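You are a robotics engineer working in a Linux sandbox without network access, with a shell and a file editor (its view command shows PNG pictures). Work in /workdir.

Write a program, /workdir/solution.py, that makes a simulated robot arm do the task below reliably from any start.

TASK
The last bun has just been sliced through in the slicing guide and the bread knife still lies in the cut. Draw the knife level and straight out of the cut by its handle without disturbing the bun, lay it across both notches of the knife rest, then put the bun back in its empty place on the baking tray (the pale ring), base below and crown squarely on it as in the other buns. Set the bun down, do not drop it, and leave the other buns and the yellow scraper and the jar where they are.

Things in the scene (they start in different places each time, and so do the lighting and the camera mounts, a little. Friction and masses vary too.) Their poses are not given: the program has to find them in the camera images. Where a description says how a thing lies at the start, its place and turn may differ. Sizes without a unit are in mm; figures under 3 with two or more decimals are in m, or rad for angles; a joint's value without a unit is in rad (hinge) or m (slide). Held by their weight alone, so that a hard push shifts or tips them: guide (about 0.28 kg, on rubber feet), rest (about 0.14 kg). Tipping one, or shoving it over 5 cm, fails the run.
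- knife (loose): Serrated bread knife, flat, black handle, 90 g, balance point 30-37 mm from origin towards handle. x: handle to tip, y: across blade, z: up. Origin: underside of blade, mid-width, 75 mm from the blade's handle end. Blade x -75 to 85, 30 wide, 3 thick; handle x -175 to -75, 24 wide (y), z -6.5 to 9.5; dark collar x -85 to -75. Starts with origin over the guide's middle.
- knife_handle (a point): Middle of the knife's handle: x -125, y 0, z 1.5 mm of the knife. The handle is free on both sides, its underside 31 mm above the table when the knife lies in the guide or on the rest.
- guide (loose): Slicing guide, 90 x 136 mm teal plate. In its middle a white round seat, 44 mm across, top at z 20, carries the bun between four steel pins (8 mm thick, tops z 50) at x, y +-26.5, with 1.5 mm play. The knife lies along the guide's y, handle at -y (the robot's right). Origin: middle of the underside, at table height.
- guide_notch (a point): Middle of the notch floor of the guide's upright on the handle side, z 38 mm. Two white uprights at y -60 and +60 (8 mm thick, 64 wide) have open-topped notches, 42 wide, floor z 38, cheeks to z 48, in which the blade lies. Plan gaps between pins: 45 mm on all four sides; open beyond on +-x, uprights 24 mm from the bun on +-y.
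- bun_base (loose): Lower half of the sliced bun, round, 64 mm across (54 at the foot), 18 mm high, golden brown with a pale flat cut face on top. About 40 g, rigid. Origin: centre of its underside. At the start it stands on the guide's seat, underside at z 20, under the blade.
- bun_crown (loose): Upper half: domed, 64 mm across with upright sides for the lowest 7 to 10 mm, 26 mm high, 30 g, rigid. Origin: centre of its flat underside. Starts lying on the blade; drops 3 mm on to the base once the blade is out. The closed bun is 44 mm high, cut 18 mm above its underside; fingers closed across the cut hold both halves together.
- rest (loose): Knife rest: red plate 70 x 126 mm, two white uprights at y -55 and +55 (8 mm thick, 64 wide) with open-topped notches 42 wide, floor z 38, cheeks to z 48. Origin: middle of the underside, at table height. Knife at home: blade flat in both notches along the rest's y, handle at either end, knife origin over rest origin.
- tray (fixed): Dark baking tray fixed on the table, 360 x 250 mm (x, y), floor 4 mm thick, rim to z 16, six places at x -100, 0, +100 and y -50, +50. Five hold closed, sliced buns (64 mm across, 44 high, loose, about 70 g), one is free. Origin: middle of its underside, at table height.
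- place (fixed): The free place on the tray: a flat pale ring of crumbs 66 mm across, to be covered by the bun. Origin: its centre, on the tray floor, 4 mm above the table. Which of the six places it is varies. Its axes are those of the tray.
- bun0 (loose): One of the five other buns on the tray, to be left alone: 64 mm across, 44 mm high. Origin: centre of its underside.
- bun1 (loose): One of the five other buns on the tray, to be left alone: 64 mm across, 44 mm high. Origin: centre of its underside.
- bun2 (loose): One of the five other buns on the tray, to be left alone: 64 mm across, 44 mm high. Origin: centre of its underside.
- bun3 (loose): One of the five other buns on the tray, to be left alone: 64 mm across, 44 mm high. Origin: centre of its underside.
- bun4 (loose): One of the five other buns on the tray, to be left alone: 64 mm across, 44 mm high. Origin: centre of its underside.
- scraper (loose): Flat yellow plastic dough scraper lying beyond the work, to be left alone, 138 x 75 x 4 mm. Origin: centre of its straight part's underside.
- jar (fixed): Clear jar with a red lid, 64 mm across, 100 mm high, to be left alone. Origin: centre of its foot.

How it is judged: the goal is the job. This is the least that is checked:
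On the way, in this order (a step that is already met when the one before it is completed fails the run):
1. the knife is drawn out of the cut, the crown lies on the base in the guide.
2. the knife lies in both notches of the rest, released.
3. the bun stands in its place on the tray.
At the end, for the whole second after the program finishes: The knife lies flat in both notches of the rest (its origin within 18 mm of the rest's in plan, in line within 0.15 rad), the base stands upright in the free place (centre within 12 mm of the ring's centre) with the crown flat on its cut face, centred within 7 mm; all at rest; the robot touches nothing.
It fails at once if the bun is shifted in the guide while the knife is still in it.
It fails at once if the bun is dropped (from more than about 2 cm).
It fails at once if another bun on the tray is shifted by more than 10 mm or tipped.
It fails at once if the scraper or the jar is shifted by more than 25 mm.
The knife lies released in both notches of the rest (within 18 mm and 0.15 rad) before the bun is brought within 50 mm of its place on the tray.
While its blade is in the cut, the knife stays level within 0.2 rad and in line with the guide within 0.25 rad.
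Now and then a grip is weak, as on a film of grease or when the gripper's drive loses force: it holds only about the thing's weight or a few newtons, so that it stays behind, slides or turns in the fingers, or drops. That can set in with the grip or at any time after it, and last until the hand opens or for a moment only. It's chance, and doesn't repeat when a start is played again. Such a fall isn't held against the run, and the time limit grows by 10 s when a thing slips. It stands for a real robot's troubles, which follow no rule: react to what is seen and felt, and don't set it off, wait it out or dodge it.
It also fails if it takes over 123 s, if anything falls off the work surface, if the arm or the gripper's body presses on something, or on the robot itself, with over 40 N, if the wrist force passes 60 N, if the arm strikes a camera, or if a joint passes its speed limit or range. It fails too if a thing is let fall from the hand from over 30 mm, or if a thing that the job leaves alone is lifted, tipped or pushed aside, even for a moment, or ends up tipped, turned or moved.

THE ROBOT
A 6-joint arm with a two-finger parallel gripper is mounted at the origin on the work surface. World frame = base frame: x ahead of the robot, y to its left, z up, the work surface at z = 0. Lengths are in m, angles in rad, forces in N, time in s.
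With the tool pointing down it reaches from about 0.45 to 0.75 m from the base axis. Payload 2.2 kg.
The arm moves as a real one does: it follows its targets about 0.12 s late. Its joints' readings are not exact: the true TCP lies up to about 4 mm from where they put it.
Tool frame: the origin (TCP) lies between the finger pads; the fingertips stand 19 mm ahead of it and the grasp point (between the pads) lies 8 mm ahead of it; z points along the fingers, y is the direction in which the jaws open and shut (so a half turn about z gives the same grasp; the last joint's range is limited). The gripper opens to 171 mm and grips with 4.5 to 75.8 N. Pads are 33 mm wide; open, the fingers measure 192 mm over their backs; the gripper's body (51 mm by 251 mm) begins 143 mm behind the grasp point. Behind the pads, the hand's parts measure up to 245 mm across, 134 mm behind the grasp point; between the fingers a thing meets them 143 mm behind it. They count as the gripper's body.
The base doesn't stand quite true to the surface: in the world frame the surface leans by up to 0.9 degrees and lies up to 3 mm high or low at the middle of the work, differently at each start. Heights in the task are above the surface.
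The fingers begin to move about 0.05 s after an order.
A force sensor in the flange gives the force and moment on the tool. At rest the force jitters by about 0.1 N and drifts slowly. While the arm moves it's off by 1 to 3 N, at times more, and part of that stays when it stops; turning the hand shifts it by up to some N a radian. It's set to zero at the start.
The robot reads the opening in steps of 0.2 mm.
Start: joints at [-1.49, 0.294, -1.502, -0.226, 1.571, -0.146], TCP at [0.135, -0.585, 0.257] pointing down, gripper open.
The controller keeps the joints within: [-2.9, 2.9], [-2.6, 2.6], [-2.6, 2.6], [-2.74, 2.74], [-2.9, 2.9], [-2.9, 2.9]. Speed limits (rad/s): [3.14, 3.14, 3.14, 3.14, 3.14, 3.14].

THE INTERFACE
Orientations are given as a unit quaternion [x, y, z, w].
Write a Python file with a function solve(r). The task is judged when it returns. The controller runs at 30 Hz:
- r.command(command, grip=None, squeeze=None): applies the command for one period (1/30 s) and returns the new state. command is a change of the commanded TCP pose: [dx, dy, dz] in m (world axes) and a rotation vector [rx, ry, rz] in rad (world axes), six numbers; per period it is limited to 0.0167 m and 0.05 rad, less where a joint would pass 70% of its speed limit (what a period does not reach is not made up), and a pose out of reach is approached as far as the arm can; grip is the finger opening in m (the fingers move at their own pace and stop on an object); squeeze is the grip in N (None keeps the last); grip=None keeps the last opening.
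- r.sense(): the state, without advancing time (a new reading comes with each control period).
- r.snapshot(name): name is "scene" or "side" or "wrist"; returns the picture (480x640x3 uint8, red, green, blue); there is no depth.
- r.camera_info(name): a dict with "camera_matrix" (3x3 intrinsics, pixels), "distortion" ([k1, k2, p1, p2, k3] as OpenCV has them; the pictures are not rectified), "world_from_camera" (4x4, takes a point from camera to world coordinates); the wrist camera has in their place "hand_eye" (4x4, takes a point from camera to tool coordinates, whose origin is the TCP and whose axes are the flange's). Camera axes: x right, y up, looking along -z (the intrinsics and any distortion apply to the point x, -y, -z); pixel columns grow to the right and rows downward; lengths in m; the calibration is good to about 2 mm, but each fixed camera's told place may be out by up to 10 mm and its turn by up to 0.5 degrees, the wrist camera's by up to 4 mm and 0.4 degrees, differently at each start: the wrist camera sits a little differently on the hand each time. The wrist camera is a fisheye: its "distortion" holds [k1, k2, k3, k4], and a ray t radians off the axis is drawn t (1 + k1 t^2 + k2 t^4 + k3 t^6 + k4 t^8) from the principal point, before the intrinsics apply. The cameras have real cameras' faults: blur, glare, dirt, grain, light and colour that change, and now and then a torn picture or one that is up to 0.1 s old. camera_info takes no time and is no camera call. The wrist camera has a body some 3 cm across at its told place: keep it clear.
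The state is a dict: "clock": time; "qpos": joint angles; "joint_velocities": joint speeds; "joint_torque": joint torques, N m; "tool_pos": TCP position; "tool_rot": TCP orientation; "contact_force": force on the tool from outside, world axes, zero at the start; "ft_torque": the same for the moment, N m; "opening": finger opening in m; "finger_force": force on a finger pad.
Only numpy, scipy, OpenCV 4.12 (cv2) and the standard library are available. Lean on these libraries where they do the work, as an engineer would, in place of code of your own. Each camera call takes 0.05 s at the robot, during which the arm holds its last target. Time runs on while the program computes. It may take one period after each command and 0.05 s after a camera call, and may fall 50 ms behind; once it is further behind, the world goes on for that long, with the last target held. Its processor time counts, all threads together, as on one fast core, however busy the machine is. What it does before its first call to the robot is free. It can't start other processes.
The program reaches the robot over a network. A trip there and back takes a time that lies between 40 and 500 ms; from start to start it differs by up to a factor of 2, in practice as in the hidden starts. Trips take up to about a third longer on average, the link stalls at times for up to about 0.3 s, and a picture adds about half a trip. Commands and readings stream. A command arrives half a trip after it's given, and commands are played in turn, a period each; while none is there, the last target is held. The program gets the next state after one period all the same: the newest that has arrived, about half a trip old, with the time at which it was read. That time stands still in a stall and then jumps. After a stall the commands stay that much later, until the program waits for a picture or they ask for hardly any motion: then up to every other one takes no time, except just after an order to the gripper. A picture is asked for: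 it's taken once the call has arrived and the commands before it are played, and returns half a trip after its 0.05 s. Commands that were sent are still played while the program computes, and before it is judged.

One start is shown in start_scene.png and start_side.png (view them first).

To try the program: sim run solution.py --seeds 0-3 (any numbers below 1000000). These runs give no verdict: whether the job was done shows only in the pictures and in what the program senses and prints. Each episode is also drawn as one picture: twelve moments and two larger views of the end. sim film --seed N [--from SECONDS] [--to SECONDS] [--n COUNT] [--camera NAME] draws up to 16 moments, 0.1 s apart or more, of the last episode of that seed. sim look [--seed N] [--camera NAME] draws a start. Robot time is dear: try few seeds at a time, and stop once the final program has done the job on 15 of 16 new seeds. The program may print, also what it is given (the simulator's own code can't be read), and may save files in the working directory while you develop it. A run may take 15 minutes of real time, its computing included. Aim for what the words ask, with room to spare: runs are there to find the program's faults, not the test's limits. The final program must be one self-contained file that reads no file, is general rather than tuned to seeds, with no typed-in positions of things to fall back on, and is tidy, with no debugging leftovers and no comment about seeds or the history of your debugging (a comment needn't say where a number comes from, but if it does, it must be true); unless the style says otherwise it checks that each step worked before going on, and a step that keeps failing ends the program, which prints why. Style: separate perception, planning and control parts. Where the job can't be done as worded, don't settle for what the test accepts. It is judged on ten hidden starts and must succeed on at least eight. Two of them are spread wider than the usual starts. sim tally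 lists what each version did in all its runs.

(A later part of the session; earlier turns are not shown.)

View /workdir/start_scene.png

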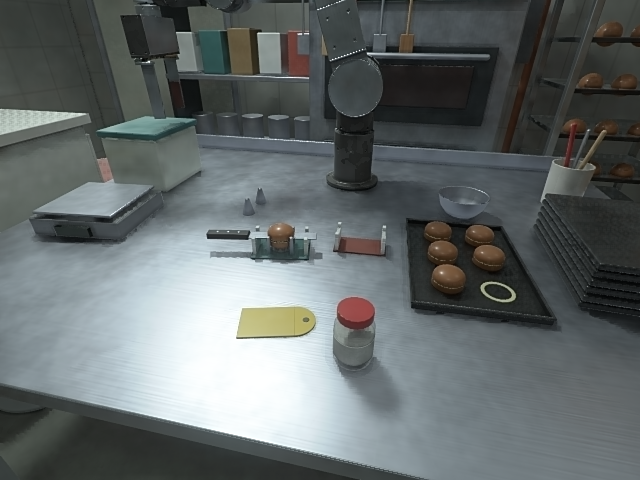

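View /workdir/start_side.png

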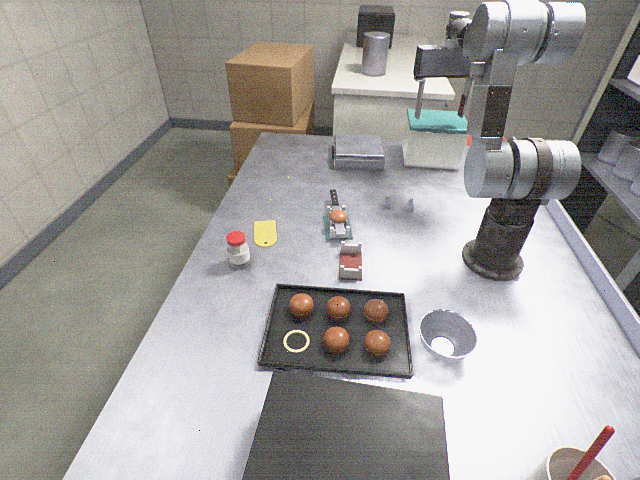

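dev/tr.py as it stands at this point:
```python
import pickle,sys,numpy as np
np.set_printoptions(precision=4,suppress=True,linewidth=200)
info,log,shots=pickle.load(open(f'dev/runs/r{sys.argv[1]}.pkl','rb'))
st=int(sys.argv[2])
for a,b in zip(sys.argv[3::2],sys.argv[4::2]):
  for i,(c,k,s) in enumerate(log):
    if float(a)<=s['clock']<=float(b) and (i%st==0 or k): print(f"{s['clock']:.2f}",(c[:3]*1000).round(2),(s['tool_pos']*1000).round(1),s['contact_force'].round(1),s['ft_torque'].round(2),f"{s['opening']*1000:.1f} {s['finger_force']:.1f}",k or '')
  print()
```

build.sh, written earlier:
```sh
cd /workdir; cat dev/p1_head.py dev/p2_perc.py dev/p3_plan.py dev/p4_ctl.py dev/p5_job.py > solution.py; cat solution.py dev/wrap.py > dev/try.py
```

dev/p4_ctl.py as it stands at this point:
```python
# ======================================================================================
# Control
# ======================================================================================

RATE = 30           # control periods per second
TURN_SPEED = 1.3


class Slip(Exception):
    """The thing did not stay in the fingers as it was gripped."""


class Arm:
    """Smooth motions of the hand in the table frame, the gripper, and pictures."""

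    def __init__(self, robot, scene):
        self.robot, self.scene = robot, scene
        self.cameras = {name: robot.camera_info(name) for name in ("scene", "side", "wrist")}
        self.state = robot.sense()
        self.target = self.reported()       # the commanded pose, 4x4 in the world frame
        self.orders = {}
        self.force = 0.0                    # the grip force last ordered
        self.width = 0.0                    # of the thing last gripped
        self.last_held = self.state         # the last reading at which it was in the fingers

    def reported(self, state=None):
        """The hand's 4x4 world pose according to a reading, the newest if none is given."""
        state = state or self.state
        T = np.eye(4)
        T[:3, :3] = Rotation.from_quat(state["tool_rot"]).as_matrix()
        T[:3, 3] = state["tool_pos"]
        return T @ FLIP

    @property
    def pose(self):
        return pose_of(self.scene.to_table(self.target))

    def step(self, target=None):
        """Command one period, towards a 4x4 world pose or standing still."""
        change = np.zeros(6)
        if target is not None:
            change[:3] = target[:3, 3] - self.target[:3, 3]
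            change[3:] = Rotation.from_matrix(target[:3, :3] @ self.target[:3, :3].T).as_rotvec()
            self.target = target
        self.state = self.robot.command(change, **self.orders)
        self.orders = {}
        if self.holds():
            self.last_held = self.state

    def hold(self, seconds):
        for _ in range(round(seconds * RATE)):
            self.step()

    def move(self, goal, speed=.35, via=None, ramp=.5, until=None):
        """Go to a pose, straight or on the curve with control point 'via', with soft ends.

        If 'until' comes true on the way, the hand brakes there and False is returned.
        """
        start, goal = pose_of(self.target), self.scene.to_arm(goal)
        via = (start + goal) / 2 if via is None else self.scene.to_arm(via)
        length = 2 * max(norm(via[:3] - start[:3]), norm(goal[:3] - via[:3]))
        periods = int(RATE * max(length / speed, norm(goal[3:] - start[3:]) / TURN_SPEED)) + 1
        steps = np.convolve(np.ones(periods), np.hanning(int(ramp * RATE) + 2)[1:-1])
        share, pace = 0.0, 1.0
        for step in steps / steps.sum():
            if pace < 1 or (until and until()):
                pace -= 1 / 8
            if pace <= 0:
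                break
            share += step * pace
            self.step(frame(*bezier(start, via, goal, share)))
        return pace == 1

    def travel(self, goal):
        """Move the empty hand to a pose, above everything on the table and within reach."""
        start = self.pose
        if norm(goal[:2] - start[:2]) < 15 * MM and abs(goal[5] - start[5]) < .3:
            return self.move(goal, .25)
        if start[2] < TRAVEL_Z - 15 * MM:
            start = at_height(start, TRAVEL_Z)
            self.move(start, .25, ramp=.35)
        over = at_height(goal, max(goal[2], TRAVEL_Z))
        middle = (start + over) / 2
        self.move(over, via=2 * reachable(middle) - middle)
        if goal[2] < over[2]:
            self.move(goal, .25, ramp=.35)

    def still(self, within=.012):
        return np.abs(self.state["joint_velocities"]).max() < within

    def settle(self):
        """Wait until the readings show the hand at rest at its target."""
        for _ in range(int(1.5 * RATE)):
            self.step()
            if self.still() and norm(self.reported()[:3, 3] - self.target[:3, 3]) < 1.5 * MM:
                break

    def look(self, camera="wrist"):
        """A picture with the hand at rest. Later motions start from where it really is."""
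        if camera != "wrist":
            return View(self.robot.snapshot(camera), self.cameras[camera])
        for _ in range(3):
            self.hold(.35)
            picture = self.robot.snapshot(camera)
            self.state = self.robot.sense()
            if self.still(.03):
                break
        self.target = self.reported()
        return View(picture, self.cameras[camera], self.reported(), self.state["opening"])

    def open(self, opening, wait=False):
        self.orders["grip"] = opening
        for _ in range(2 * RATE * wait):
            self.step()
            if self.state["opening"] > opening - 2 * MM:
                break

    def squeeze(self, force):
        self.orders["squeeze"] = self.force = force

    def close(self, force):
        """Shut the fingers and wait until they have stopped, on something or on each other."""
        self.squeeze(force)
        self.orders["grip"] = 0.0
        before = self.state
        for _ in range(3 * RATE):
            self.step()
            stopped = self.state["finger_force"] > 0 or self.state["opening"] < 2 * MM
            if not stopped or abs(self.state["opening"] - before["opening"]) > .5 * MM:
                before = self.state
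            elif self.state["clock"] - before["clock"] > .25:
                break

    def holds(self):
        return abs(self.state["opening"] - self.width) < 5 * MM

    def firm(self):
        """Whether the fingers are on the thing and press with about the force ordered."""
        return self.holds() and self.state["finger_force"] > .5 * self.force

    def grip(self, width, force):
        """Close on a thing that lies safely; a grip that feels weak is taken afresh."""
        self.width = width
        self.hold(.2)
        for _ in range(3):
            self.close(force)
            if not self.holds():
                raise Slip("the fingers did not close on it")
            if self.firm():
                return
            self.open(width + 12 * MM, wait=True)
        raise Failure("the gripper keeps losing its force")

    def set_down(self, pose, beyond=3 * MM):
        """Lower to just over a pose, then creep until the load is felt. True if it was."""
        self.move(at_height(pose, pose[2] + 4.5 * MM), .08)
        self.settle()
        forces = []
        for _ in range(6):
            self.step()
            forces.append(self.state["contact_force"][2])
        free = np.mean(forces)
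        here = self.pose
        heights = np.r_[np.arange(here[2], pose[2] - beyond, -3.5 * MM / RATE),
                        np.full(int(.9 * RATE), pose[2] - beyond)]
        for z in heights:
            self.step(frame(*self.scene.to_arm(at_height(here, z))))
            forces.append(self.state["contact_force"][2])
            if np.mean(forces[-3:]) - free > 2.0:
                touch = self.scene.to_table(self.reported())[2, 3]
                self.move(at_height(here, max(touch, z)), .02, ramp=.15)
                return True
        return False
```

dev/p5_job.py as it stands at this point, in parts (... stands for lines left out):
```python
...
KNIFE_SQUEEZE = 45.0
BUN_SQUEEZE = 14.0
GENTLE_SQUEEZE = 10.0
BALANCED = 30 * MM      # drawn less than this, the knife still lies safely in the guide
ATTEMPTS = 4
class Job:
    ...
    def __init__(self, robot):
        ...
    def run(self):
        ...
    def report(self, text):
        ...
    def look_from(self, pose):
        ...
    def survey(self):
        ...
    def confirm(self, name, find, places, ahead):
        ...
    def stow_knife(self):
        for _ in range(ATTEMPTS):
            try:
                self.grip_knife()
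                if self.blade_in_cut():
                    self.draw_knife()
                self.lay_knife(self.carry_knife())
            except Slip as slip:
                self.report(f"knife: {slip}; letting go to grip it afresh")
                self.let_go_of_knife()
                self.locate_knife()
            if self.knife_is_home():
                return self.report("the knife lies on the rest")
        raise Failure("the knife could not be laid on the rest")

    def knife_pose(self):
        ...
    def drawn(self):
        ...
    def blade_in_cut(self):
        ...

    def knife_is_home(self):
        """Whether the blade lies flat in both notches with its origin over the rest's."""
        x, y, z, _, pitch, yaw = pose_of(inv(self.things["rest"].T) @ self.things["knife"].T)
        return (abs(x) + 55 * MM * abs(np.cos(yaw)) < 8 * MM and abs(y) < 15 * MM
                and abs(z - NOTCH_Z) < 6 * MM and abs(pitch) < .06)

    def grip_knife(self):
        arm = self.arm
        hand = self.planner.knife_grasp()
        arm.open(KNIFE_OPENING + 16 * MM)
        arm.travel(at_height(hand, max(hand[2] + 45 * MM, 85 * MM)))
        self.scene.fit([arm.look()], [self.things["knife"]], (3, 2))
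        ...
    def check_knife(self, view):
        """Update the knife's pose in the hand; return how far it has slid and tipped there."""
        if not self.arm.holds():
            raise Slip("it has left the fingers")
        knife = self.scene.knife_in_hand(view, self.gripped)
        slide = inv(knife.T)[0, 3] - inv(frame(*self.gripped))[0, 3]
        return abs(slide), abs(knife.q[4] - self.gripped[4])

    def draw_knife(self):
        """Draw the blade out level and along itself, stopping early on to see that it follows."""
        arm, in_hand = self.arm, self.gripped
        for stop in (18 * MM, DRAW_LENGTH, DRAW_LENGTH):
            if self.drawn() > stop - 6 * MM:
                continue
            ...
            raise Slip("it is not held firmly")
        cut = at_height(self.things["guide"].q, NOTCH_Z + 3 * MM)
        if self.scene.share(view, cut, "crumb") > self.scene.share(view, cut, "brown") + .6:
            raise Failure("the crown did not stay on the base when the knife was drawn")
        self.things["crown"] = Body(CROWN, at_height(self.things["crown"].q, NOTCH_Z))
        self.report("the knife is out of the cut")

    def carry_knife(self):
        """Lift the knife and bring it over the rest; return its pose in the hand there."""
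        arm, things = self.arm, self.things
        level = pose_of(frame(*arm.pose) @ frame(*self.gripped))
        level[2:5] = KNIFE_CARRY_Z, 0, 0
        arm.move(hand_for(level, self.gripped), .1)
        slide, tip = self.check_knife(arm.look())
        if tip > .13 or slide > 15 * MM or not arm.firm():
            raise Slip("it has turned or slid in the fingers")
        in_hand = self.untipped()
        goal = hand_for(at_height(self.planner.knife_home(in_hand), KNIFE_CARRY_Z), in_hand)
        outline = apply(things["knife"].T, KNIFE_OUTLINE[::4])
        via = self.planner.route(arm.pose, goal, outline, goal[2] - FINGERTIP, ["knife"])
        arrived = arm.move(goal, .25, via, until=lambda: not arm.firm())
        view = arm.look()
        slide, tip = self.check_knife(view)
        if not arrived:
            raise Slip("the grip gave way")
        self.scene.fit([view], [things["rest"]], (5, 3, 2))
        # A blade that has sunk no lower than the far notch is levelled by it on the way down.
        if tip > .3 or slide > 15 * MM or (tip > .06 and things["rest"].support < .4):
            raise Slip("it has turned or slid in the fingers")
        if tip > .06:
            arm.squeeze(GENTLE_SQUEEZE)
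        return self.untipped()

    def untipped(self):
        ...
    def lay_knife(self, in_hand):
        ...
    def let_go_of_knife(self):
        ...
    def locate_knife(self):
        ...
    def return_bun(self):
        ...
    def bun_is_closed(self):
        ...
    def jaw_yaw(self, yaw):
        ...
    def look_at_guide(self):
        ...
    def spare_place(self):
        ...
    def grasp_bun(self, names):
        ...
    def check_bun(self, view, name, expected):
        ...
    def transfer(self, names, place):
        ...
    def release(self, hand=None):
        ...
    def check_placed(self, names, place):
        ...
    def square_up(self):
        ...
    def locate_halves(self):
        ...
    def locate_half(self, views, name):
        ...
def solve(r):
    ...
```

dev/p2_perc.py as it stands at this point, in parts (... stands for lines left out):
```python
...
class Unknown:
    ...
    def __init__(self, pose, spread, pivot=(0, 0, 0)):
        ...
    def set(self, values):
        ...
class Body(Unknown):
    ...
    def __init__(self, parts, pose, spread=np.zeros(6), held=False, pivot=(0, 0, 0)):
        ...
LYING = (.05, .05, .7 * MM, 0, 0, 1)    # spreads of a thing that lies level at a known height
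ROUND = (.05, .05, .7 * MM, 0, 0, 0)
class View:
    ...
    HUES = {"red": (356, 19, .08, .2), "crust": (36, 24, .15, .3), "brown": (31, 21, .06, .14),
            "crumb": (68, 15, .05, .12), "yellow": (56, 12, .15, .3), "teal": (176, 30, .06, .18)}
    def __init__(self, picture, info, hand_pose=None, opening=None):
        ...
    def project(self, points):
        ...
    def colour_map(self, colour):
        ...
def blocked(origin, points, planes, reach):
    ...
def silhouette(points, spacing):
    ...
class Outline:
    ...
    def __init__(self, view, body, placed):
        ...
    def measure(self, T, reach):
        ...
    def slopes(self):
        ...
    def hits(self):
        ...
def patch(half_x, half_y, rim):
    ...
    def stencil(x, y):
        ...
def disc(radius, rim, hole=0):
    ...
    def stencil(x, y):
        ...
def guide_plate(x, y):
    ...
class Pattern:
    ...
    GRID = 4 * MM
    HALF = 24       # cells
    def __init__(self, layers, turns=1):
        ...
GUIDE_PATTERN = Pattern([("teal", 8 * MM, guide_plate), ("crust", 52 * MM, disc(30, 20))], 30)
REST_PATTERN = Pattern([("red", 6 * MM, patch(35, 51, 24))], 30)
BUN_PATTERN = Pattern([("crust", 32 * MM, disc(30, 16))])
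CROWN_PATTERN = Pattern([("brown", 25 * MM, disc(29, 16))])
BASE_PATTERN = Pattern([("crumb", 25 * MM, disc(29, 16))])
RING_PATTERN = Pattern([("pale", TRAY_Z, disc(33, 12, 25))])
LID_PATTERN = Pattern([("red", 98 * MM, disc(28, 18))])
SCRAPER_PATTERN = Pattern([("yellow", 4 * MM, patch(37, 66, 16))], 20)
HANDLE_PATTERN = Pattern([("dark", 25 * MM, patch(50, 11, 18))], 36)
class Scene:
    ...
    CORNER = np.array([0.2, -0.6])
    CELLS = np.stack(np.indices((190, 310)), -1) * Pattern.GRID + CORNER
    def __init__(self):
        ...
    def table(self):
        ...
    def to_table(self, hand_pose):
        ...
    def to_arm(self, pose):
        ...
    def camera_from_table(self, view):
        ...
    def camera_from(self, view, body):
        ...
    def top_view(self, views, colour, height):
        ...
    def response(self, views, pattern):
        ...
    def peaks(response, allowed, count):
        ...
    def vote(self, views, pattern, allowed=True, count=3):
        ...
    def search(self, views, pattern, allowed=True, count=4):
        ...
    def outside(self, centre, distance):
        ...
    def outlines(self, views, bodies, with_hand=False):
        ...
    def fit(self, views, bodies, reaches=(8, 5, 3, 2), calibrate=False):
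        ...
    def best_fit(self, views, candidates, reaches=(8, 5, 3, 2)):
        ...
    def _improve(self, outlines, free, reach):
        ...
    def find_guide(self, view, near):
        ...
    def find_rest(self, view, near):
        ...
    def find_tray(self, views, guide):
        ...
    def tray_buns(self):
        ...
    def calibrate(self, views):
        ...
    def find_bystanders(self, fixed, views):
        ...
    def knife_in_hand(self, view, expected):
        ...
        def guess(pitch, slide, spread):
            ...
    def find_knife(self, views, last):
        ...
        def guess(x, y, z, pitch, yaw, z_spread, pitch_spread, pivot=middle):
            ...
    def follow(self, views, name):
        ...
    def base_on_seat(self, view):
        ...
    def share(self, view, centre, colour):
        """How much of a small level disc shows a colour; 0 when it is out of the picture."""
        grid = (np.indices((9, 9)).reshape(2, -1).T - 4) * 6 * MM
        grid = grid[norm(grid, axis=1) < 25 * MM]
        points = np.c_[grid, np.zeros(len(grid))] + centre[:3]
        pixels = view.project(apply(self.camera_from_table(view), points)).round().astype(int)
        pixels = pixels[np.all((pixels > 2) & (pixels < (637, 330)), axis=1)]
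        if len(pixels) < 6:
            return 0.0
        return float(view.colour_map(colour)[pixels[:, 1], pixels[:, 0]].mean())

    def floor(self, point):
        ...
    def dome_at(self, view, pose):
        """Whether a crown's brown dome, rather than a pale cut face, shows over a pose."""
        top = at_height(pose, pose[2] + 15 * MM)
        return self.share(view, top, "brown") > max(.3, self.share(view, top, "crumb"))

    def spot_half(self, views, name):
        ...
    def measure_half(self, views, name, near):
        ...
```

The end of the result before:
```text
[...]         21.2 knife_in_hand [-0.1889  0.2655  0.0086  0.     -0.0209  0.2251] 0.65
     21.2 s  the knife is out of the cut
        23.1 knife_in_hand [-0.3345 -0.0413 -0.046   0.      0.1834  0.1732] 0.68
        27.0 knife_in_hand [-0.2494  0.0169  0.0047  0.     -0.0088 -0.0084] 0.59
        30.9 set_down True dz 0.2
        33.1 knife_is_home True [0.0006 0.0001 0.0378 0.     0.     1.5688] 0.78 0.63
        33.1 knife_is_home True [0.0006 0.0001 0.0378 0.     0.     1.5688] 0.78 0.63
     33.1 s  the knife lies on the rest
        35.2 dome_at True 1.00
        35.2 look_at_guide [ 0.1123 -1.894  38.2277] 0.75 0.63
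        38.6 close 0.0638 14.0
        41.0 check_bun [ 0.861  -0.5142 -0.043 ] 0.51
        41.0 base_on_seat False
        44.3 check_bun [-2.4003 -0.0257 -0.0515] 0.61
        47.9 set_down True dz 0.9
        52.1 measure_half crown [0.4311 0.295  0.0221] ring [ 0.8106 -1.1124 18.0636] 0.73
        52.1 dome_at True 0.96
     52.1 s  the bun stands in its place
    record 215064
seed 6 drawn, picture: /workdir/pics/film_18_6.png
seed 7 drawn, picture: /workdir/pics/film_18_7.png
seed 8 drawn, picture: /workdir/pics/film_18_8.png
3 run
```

```bash
cd /workdir; python3 dev/tr.py 215157 3 16.7 19 23 25.5 31.5 35.5| cut -c1-130; python3 - <<'E'
import cv2,numpy as np
cv2.imwrite('/workdir/m.png',np.vstack([cv2.imread(f'/workdir/pics/film_{k}.png')[675:] for k in('15_0','18_6','18_7','18_8')]))
E
```

View /workdir/m.png

```text
16.73 [0. 0. 0.] [ 460.7 -252.7   40.5] [-6.6 -1.6  0. ] [-0.03  0.15  0.1 ] 43.9 0.0 
16.83 [0. 0. 0.] [ 460.6 -252.6   40.4] [-6.  -1.7 -0.1] [-0.02  0.15  0.1 ] 37.1 0.0 
16.92 [0. 0. 0.] [ 460.5 -252.6   40.4] [-6.8 -1.8 -0.4] [-0.02  0.15  0.08] 27.2 0.0 
17.02 [0. 0. 0.] [ 460.5 -252.6   40.4] [-6.5 -1.9  0.1] [-0.03  0.13  0.1 ] 23.8 45.0 
17.12 [0. 0. 0.] [ 460.5 -252.6   40.4] [-6.3 -2.  -0.1] [-0.03  0.13  0.09] 23.8 45.0 
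17.23 [0. 0. 0.] [ 460.6 -252.6   40.4] [-6.9 -1.7  0.2] [-0.03  0.11  0.08] 23.9 26.6 
17.33 [-0.   -0.    0.36] [ 460.6 -252.6   40.3] [-6.9 -1.9  0.3] [0.01 0.15 0.09] 23.9 26.3 
17.43 [-0.   -0.    0.18] [ 460.6 -252.6   40.3] [-6.9 -2.1  1.2] [0.03 0.18 0.09] 23.9 26.3 
17.53 [-0.01 -0.04 -0.  ] [ 460.6 -252.6   40.3] [-6.8 -1.8  1.3] [0.03 0.2  0.11] 23.9 26.3 
17.62 [-0.1  -0.37 -0.  ] [ 460.6 -252.6   40.3] [-6.8 -1.7  1.6] [0.03 0.2  0.1 ] 23.9 26.3 
17.73 [-0.27 -0.99 -0.01] [ 460.6 -252.6   40.3] [-6.8 -2.   1.8] [-0.01  0.14  0.1 ] 23.9 26.3 
17.82 [-0.42 -1.53 -0.02] [ 460.6 -252.6   40.3] [-5.9 -2.4  1.2] [-0.11  0.01  0.07] 23.9 26.3 
17.93 [-0.42 -1.53 -0.02] [ 459.9 -252.1   40.4] [-6.6 -1.4 -0.6] [-0.07  0.13  0.08] 23.9 26.3 
18.03 [-0.27 -0.99 -0.01] [ 459.9 -252.1   41. ] [-6.7 -1.8 -0.1] [-0.05  0.18  0.12] 23.9 26.3 
18.12 [-0.1  -0.37 -0.  ] [ 459.9 -252.1   41. ] [-6.8 -1.2 -0.3] [0.   0.09 0.08] 23.9 26.3 
18.23 [-0.01 -0.04 -0.  ] [ 459.2 -253.6   41. ] [-6.9 -1.3 -0.3] [0.06 0.15 0.1 ] 23.9 26.3 
18.32 [0. 0. 0.] [ 458.9 -257.9   42. ] [-6.7 -0.9  0. ] [0.03 0.12 0.09] 23.9 26.3 
18.43 [0. 0. 0.] [ 457.7 -262.8   42. ] [-6.6 -2.4 -0.1] [0.04 0.13 0.1 ] 23.9 26.3 
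18.52 [0. 0. 0.] [ 456.4 -267.    41.7] [-6.5 -1.  -0.9] [0.02 0.13 0.09] 23.9 26.3 

23.30 [-0.   -0.    0.19] [ 423.4 -386.9   40.8] [-6.  -1.2 -0.4] [-0.02  0.14  0.08] 23.9 26.3 
23.42 [-0.   -0.01  0.99] [ 423.4 -386.9   40.8] [-6.  -1.2 -0.4] [-0.    0.14  0.09] 23.9 26.3 
23.51 [-0.01 -0.02  2.14] [ 423.4 -386.9   40.8] [-6.2 -1.1 -0.8] [-0.01  0.14  0.09] 23.9 26.3 
23.60 [-0.01 -0.03  2.94] [ 423.4 -386.9   40.8] [-6.  -1.3 -0.7] [-0.02  0.14  0.09] 23.9 26.3 
23.72 [-0.01 -0.03  3.06] [ 423.4 -386.9   40.8] [-6.2 -1.5 -0.6] [-0.01  0.15  0.08] 23.9 26.3 
23.81 [-0.01 -0.02  2.47] [ 423.3 -386.8   40.8] [-5.7 -1.5 -0.5] [-0.05  0.13  0.07] 23.9 26.3 
23.91 [-0.01 -0.01  1.37] [ 422.7 -386.1   41.1] [-6.7 -1.7 -2.3] [-0.04  0.15  0.07] 23.9 26.3 
24.01 [-0.   -0.    0.39] [ 422.6 -386.1   45.5] [-7.5 -1.7 -2.4] [-0.03  0.18  0.12] 23.9 26.3 
24.12 [-0.   -0.    0.01] [ 423.1 -386.8   54.7] [-5.6 -1.8 -0.7] [-0.06  0.14  0.08] 23.8 45.0 
24.21 [0. 0. 0.] [ 423.4 -387.4   63.9] [-6.5 -1.5 -0.7] [-0.09  0.19  0.1 ] 23.8 45.0 
24.29 [0. 0. 0.] [ 423.7 -387.8   71.7] [-6.1 -1.3  0.4] [-0.07  0.17  0.09] 23.8 45.0 
24.41 [0. 0. 0.] [ 423.8 -387.9   79.2] [-6.2 -2.3 -1.7] [-0.12  0.16  0.09] 23.8 45.0 
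25.39 [ 0.07 -0.04 -0.  ] [ 423.2 -387.2   81.3] [-6.8 -2.6 -0.2] [-0.09  0.18  0.09] 23.8 45.0 
25.49 [ 0.61 -0.33 -0.  ] [ 423.2 -387.2   81.4] [-6.5 -2.2 -0.1] [-0.1   0.19  0.1 ] 23.8 45.0 

31.59 [0. 0. 0.] [ 683.2 -107.8   50.1] [-7.4 -3.   4.4] [0.66 0.36 0.26] 23.8 45.0 
31.68 [0. 0. 0.] [ 683.  -107.9   49.4] [-6.9 -2.5  4.8] [0.81 0.2  0.17] 23.8 45.0 
31.80 [0. 0. 0.] [ 683.  -107.9   49.4] [-7.  -1.9  5.3] [0.95 0.16 0.15] 23.8 45.0 
31.89 [0. 0. 0.] [ 682.9 -107.9   49.3] [-6.9 -1.6  4.9] [0.98 0.1  0.13] 23.8 45.0 
31.98 [0. 0. 0.] [ 682.9 -107.9   49.1] [-6.6 -1.9  5.6] [1.08 0.05 0.1 ] 23.8 45.0 
32.08 [0. 0. 0.] [ 682.8 -107.9   49. ] [-6.3 -1.6  5.8] [ 1.03 -0.02  0.05] 23.8 45.0 
32.18 [0. 0. 0.] [ 682.8 -107.9   49. ] [-6.4 -1.1  6. ] [ 1.12 -0.05  0.05] 23.8 45.0 
32.30 [0. 0. 0.] [ 682.7 -107.9   48.8] [-6.  -1.   5.8] [ 1.19 -0.14  0.01] 23.8 45.0 
32.39 [0. 0. 0.] [ 682.6 -108.    48.7] [-5.5 -1.   5.6] [ 1.16 -0.18 -0.03] 23.8 45.0 
32.49 [0. 0. 0.] [ 682.6 -108.    48.6] [-5.5 -0.4  6. ] [ 1.22 -0.23 -0.05] 23.8 45.0 
32.59 [0. 0. 0.] [ 682.4 -108.1   48.5] [-5.8 -0.9  5.5] [ 1.19 -0.17 -0.02] 23.8 45.0 
32.67 [ 0.    0.   -0.12] [ 682.4 -108.1   48.5] [-5.6 -0.7  6. ] [ 1.22 -0.2  -0.03] 23.8 45.0 
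32.79 [ 0.    0.   -0.12] [ 682.4 -108.2   48.5] [-5.6 -1.2  5.3] [ 1.21 -0.15 -0.  ] 23.8 45.0 
32.90 [ 0.    0.   -0.12] [ 682.3 -108.2   48.4] [-5.8 -0.6  5.5] [ 1.19 -0.19 -0.02] 23.8 45.0 
32.99 [ 0.    0.   -0.12] [ 682.3 -108.2   48.4] [-5.  -0.6  5.6] [ 1.19 -0.25 -0.06] 23.8 45.0 
33.10 [ 0.    0.   -0.12] [ 682.2 -108.3   48.4] [-5.5 -0.9  5.7] [ 1.17 -0.24 -0.05] 23.8 45.0 
33.20 [ 0.    0.   -0.12] [ 682.  -108.3   47.9] [-5.1 -1.3  5.5] [ 1.1  -0.25 -0.06] 23.8 45.0 
33.27 [ 0.    0.   -0.12] [ 681.8 -108.4   47.5] [-4.2 -1.5  6.1] [ 1.01 -0.32 -0.11] 23.8 45.0 
33.39 [ 0.    0.   -0.12] [ 681.7 -108.5   47. ] [-4.  -1.8  5.7] [ 0.96 -0.33 -0.12] 23.8 45.0 
33.49 [ 0.    0.   -0.12] [ 681.8 -108.5   46.7] [-5.  -1.5  5.9] [ 0.97 -0.25 -0.06] 23.8 45.0 
33.58 [ 0.    0.   -0.12] [ 681.8 -108.5   46.4] [-4.5 -1.7  5.5] [ 0.94 -0.24 -0.07] 23.8 45.0 
33.69 [ 0.    0.   -0.12] [ 681.8 -108.5   46.1] [-5.2 -2.2  5.6] [ 0.95 -0.23 -0.07] 23.8 45.0 
33.78 [ 0.    0.   -0.12] [ 681.8 -108.6   45.7] [-5.1 -2.3  5.5] [ 0.93 -0.26 -0.08] 23.8 45.0 
33.89 [ 0.    0.   -0.12] [ 681.8 -108.6   45.4] [-5.4 -2.7  5.5] [ 0.9  -0.2  -0.04] 23.8 45.0 
33.99 [ 0.    0.   -0.12] [ 681.9 -108.6   45. ] [-5.4 -2.2  5.2] [ 0.88 -0.2  -0.04] 23.8 45.0 
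34.09 [ 0.    0.   -0.12] [ 681.9 -108.6   44.7] [-5.2 -2.2  5. ] [ 0.83 -0.2  -0.06] 23.8 45.0 
34.19 [ 0.    0.   -0.12] [ 681.9 -108.6   44.3] [-5.8 -2.6  6.1] [ 0.81 -0.14 -0.03] 23.8 45.0 
34.27 [ 0.    0.   -0.12] [ 681.9 -108.7   44.1] [-5.9 -2.6  5.6] [ 0.78 -0.17 -0.04] 23.8 45.0 
34.39 [ 0.    0.   -0.12] [ 681.9 -108.7   43.8] [-7.  -2.4  6.9] [0.82 0.09 0.07] 23.8 45.0 
34.50 [ 0.    0.   -0.12] [ 682.1 -108.7   43.7] [-8.  -2.4  8.7] [0.94 0.46 0.19] 23.8 45.0 
34.59 [-0.   -0.    0.31] [ 682.3 -108.7   43.7] [-9.  -2.1 10.1] [0.96 0.68 0.25] 23.8 45.0 
34.67 [-0.   -0.01  0.53] [ 682.5 -108.8   43.7] [-9.6 -1.8 11.3] [1.02 0.93 0.34] 23.8 45.0 
34.78 [0. 0. 0.] [ 682.8 -108.8   43.7] [-9.9 -1.6 12.2] [1.05 0.9  0.4 ] 23.8 45.0 {'grip': 0.038}
34.89 [0. 0. 0.] [ 683.1 -108.9   43.7] [-9.8 -2.3 12.8] [1.06 0.92 0.38] 23.8 45.0 
34.99 [0. 0. 0.] [ 683.3 -109.    43.7] [-9.5 -2.2 12.8] [1.   0.76 0.34] 23.8 45.0 
35.09 [0. 0. 0.] [ 683.4 -109.    43.7] [-10.8  -1.7  14.4] [1.09 1.19 0.28] 23.8 45.0 
35.18 [0. 0. 0.] [ 683.2 -109.    43.7] [-5.9 -3.   9.6] [ 0.72 -0.12  0.13] 23.8 45.0 
35.29 [0. 0. 0.] [ 680.9 -109.2   42.1] [-7.2 -1.8  0.1] [0.07 0.15 0.1 ] 27.4 0.0 
35.39 [0. 0. 0.] [ 679.5 -108.8   40.7] [-6.2 -2.7  0.2] [-0.03  0.17  0.1 ] 36.1 0.0 
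35.49 [-0.   -0.    0.39] [ 680.1 -108.6   41.5] [-6.2 -2.6  0.5] [-0.02  0.14  0.09] 37.8 0.0
```

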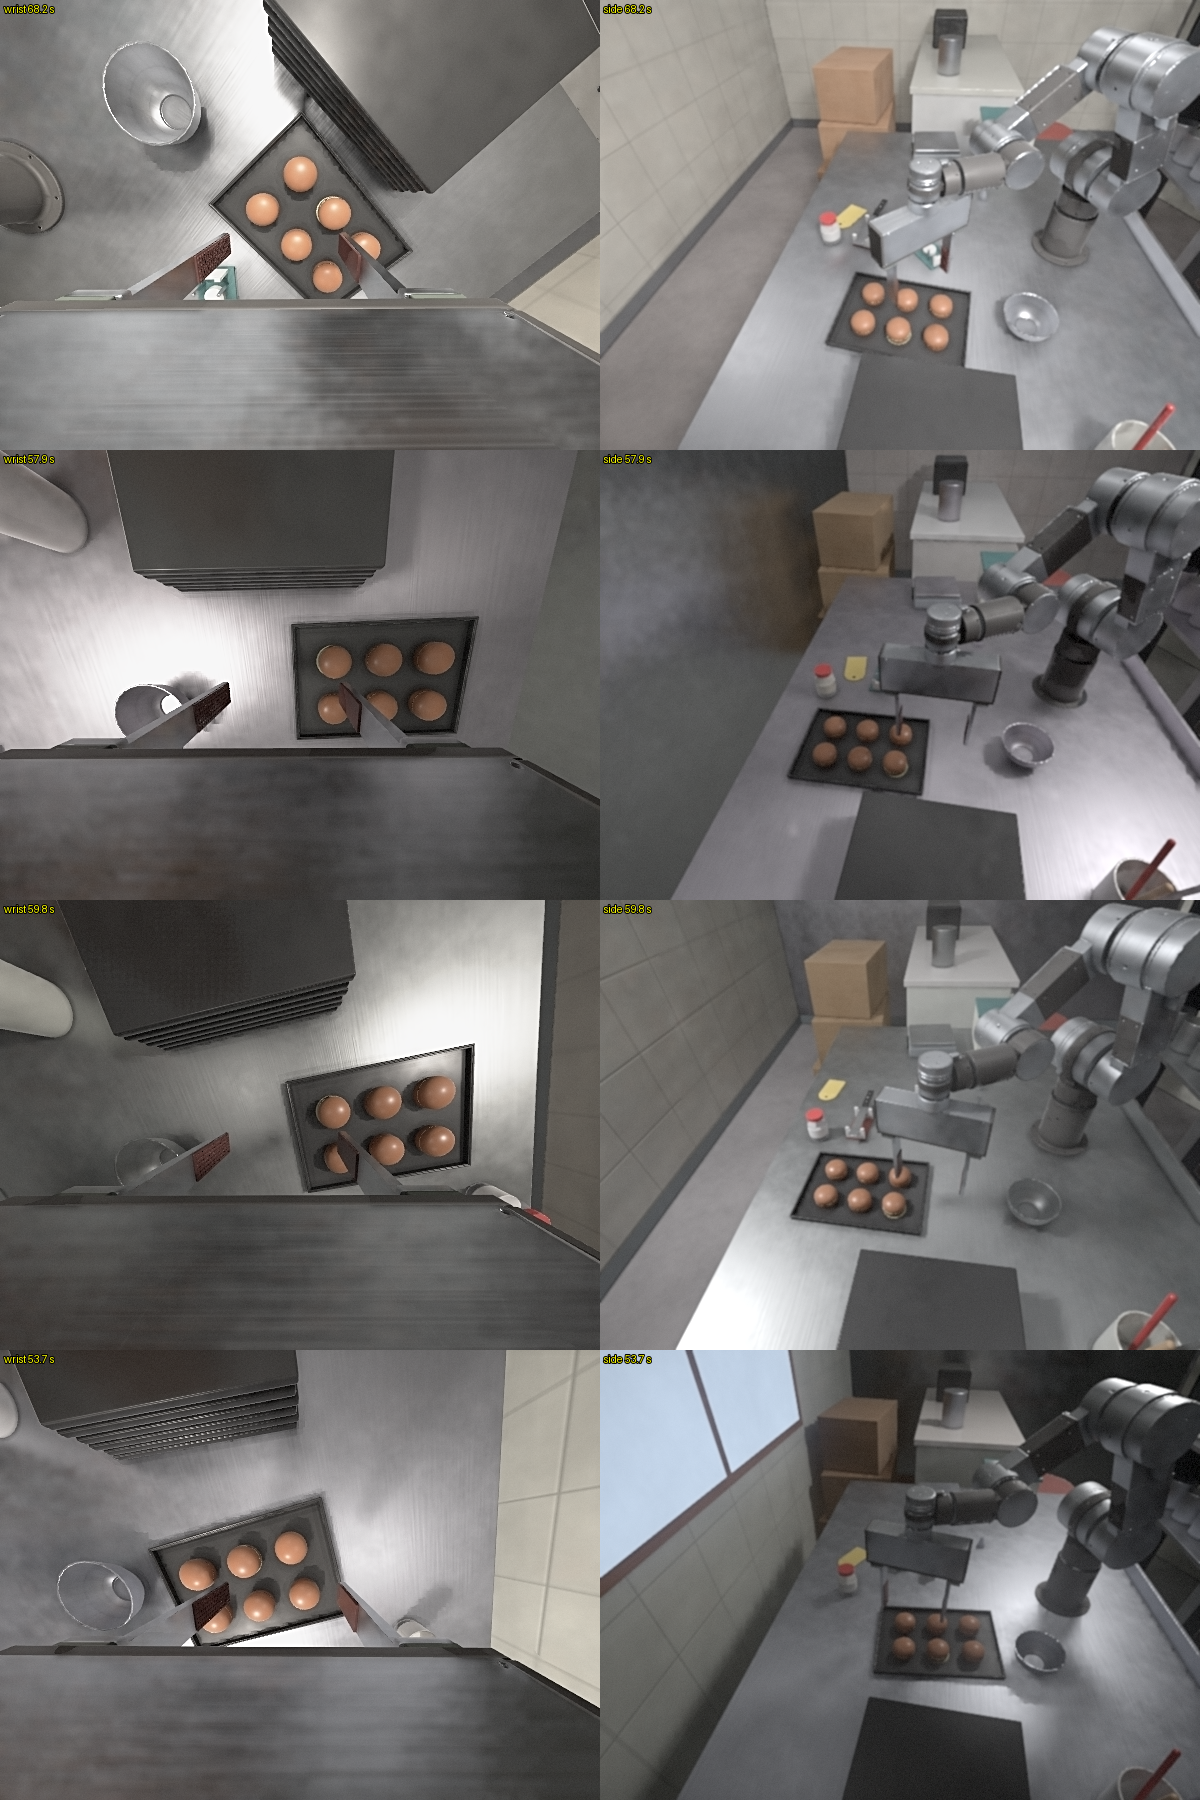

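```bash
cd /workdir; python3 - <<'E'
p='/workdir/dev/p4_ctl.py'; s=open(p).read()
s=s.replace('> .5 * self.force','> .85 * self.force'); open(p,'w').write(s)
p='/workdir/dev/p5_job.py'; s=open(p).read()
s=s.replace('''        if tip > .06:
            arm.squeeze''','''        if tip > .03:
            arm.squeeze'''); open(p,'w').write(s)
p='/workdir/dev/p2_perc.py'; s=open(p).read()
s=s.replace('''        top = at_height(pose, pose[2] + 15 * MM)
        return self.share(view, top, "brown") > max(.3, self.share(view, top, "crumb"))''','''        return self.share(view, at_height(pose, pose[2] + 13 * MM), "brown") > .25''').replace('''(np.indices((9, 9)).reshape(2, -1).T - 4) * 6 * MM
        grid = grid[norm(grid, axis=1) < 25 * MM]''','''(np.indices((13, 13)).reshape(2, -1).T - 6) * 4.5 * MM
        grid = grid[norm(grid, axis=1) < 27.5 * MM]''').replace("if len(pixels) < 6:\n            return 0.0","if len(pixels) < 10:\n            return 0.0")
open(p,'w').write(s)
E
cat > dev/inject.py <<'E'
def _inject(rec,job):
    st=dict(n=None,frames=0,w=0,done=set())
    def arm_at(delay,frames,extra): st.update(n=delay,frames=frames,extra=extra)
    def hook(s,k):
        if st['n'] is not None:
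            st['n']-=1
            if st['n']==0: print('    INJECT',job.arm.state['clock']); k=dict(k,grip=job.arm.width+st['extra'])
            if st['n']==-st['frames']: k=dict(k,grip=0.0); st['n']=None
        return k
    rec.hook=hook
    def once(tag):
        if tag in MODES and tag not in st['done']: st['done'].add(tag); return True
    mv=Arm.move
    import sys
    def move(self,goal,speed=.35,via=None,*a,**k):
        who=sys._getframe(1).f_code.co_name
        if who=='draw_knife' and speed==.06 and job.drawn()>.01 and once('kdraw'): arm_at(45,12,.006)
        if who=='carry_knife' and via is not None and once('kdrop'): arm_at(22,12,.006)
        if who=='carry_knife' and via is not None and once('kslip'): arm_at(22,3,.001)
        if who=='transfer' and via is None and once('blift'): arm_at(14,12,.006)
        if who=='transfer' and via is not None and once('bdrop'): arm_at(BD,12,.006)
        if who=='transfer' and via is not None and once('bslip'): arm_at(BD,3,.001)
        if who=='grasp_bun' and speed==.08 and once('bhigh'):
            goal=goal+(0,0,.013,0,0,0)
            if 'blind' in MODES: job.scene.base_on_seat=lambda v:False
        if who=='grip_knife' and speed==.08 and 'kweak' in MODES and 'kweak' not in st['done']: pass
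        return mv(self,goal,speed,via,*a,**k)
    Arm.move=move
E
cat > dev/inj.sh <<'E'
cd /workdir; sh dev/build.sh; (cat dev/try.py; echo "MODES='$2'.split(','); BD=${3:-22}"; cat dev/inject.py) > dev/inj_$1.py; sim run dev/inj_$1.py --seeds $1 | grep -v -e calibrate -e find_rest -e find_guide
E
sh dev/inj.sh 8 kdraw,bhigh; sh dev/inj.sh 2 kdrop,bdrop
```

```text
seed 8: ran (119.65 s, 3.8 s of it while the program computed)
  peaks (forces smoothed over 0.04 s; joint_speed as a share of its limit): {'wrist_N': 10.2, 'joint_speed': 0.43}
  printed:
          ring [0.43  0.296 0.   ] 0.93 rest [ 0.462 -0.123 -0.109] 0.73 knife [ 0.586 -0.15   1.354] 0.82 guide [ 0.586 -0.15  -0.218] 0.68
     10.9 s  found the guide, the knife, the rest and the free place
        15.8 close 0.0238 45.0
        17.6 knife_in_hand [-0.5356  0.1449 -0.0611  0.      0.2106 -0.0907] 0.66
        INJECT 19.5
     21.3 s  knife: it has left the fingers; letting go to grip it afresh
        26.0 find_knife [ 0.5654 -0.238   0.0322  0.     -0.1495  1.3521] 0.82
        26.0 knife_is_home False [ 0.1155 -0.1028  0.032   0.     -0.1495  1.4612] 0.82 0.73
        31.6 close 0.0238 45.0
        34.7 knife_in_hand [-0.7076  0.2463 -0.0796  0.      0.2555  0.4498] 0.64
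     34.7 s  the knife is out of the cut
        36.5 knife_in_hand [-0.8216 -0.0843 -0.1094  0.      0.3669  0.4096] 0.65
        40.4 knife_in_hand [-0.6627 -0.0008  0.0005  0.     -0.013   0.3126] 0.58
        44.2 set_down True dz 0.5
        46.5 knife_is_home True [ 0.0006 -0.      0.0375  0.      0.      1.5684] 0.80 0.67
        46.5 knife_is_home True [ 0.0006 -0.      0.0375  0.      0.      1.5684] 0.80 0.67
     46.5 s  the knife lies on the rest
        48.5 dome_at True 1.00
        48.5 look_at_guide [ 0.0393 -1.8356 38.2139] 0.74 0.63
        51.8 close 0.0634 14.0
        54.0 check_bun [ 0.9333 -0.1812 -0.0263] 0.11
        54.0 base_on_seat False
        57.4 check_bun [ 0.5376 -0.433  -0.0602] 0.48
        62.5 set_down False dz -4.0
        68.8 set_down True dz 0.6
     70.4 s  bun: no base was felt under the crown; looking for its halves
        76.6 spot_half crown [0.444 0.044 0.    0.    0.    0.   ]
        79.0 measure_half crown [ 0.4384  0.0474 -0.0001] ring [   8.1201 -248.7329   -4.2016] 0.78
        79.0 spot_half base [ 0.584 -0.152  0.     0.     0.     0.   ]
        81.0 measure_half base [ 0.5861 -0.1503  0.0197] ring [ 155.8879 -446.4345   15.6676] 0.86
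        84.7 close 0.0636 14.0
        87.0 check_bun [ 0.7588  0.5301 -0.0143] 0.49
        90.4 check_bun [-0.2936 -0.2924 -0.1212] 0.78
        94.3 set_down True dz 0.7
        98.6 measure_half base [0.4316 0.2969 0.0041] ring [ 1.364   0.7589 -0.0116] 0.84
        98.6 dome_at False 0.00
        98.6 dome_at False 0.00
        104.3 close 0.0634 14.0
        106.3 check_bun [ 0.5007 -0.074  -0.2944] 0.60
        109.8 check_bun [-0.7112 -0.1363 -0.0919] 0.71
        113.8 set_down True dz -0.2
        118.1 measure_half crown [0.4332 0.2982 0.022 ] ring [ 2.9238  2.064  17.9144] 0.81
        118.1 dome_at True 0.97
    118.1 s  the bun stands in its place
    record 217640
seed 8 drawn, picture: /workdir/pics/film_19_8.png
1 run
seed 2: ran (115.16 s, 3.56 s of it while the program computed)
  peaks (forces smoothed over 0.04 s; joint_speed as a share of its limit): {'wrist_N': 12.94, 'joint_speed': 0.39}
  printed:
          ring [0.347 0.375 0.   ] 0.92 rest [ 0.601 -0.095 -0.159] 0.73 knife [ 0.426 -0.105  1.407] 0.72 guide [ 0.426 -0.106 -0.164] 0.68
     12.1 s  found the guide, the knife, the rest and the free place
        16.9 close 0.0238 44.9
        18.9 knife_in_hand [-1.2773  0.029  -5.9993  0.     54.7017  0.5184] 0.75
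        22.7 knife_in_hand [-0.3849  0.0846  0.128   0.     -0.3865 -1.1523] 0.66
     22.7 s  the knife is out of the cut
        24.7 knife_in_hand [-0.3826  0.0546  0.13    0.     -0.3947 -1.3932] 0.66
        INJECT 25.5833
     27.2 s  knife: it has left the fingers; letting go to grip it afresh
        32.2 find_knife [ 0.3999 -0.2827  0.0048  0.      0.0072  1.3635] 0.76
        32.2 knife_is_home False [-0.1694 -0.2169  0.0048  0.      0.0072  1.522 ] 0.76 0.73
        37.9 close 0.0238 45.0
        40.1 knife_in_hand [-0.4861  0.2661  0.0187  0.      0.0051  1.4031] 0.66
        42.8 knife_in_hand [ -1.9719   0.8389 -15.9277   0.     110.5864   3.4463] 0.72
        47.9 set_down False dz -3.0
        50.4 knife_is_home True [ 0.0001 -0.0007  0.0378  0.      0.      1.5742] 0.72 0.61
        50.4 knife_is_home True [ 0.0001 -0.0007  0.0378  0.      0.      1.5742] 0.72 0.61
     50.4 s  the knife lies on the rest
        52.7 dome_at True 0.99
        52.7 look_at_guide [-0.2437 -1.4015 37.7069] 0.74 0.73
        56.3 close 0.0638 14.0
        58.8 check_bun [-0.5017 -0.4198 -0.0116] 0.51
        58.8 base_on_seat False
        INJECT 59.5167
     62.4 s  bun: it has left the fingers; looking for its halves
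        69.2 spot_half crown [0.48 0.14 0.   0.   0.   0.  ]
        71.7 measure_half crown [ 0.4823  0.1383 -0.    ] ring [ 135.0022 -236.8374   -4.0774] 0.65
        71.7 spot_half base [ 0.424 -0.008  0.     0.     0.     0.   ]
        73.7 measure_half base [ 0.4251 -0.0064 -0.    ] ring [  77.7345 -381.499    -4.0374] 0.83
        79.2 close 0.0636 14.0
        81.3 check_bun [-0.4112 -0.1018 -0.1898] 0.67
        84.4 check_bun [ 0.5161 -0.1252  0.0592] 0.58
        88.5 set_down True dz 1.1
        93.1 measure_half base [0.3485 0.3759 0.0041] ring [1.117  0.8559 0.056 ] 0.79
        93.1 dome_at False 0.00
        93.1 dome_at False 0.00
        99.1 close 0.0634 14.0
        101.2 check_bun [ 0.3849 -0.378  -0.237 ] 0.79
        105.1 check_bun [ 0.1288 -0.2719 -0.1027] 0.66
        108.9 set_down True dz 1.1
        113.5 measure_half crown [0.3498 0.3773 0.0221] ring [ 2.4277  2.219  18.0987] 0.83
        113.5 dome_at True 0.97
    113.5 s  the bun stands in its place
    record 219571
seed 2 drawn, picture: /workdir/pics/film_20_2.png
1 run
```

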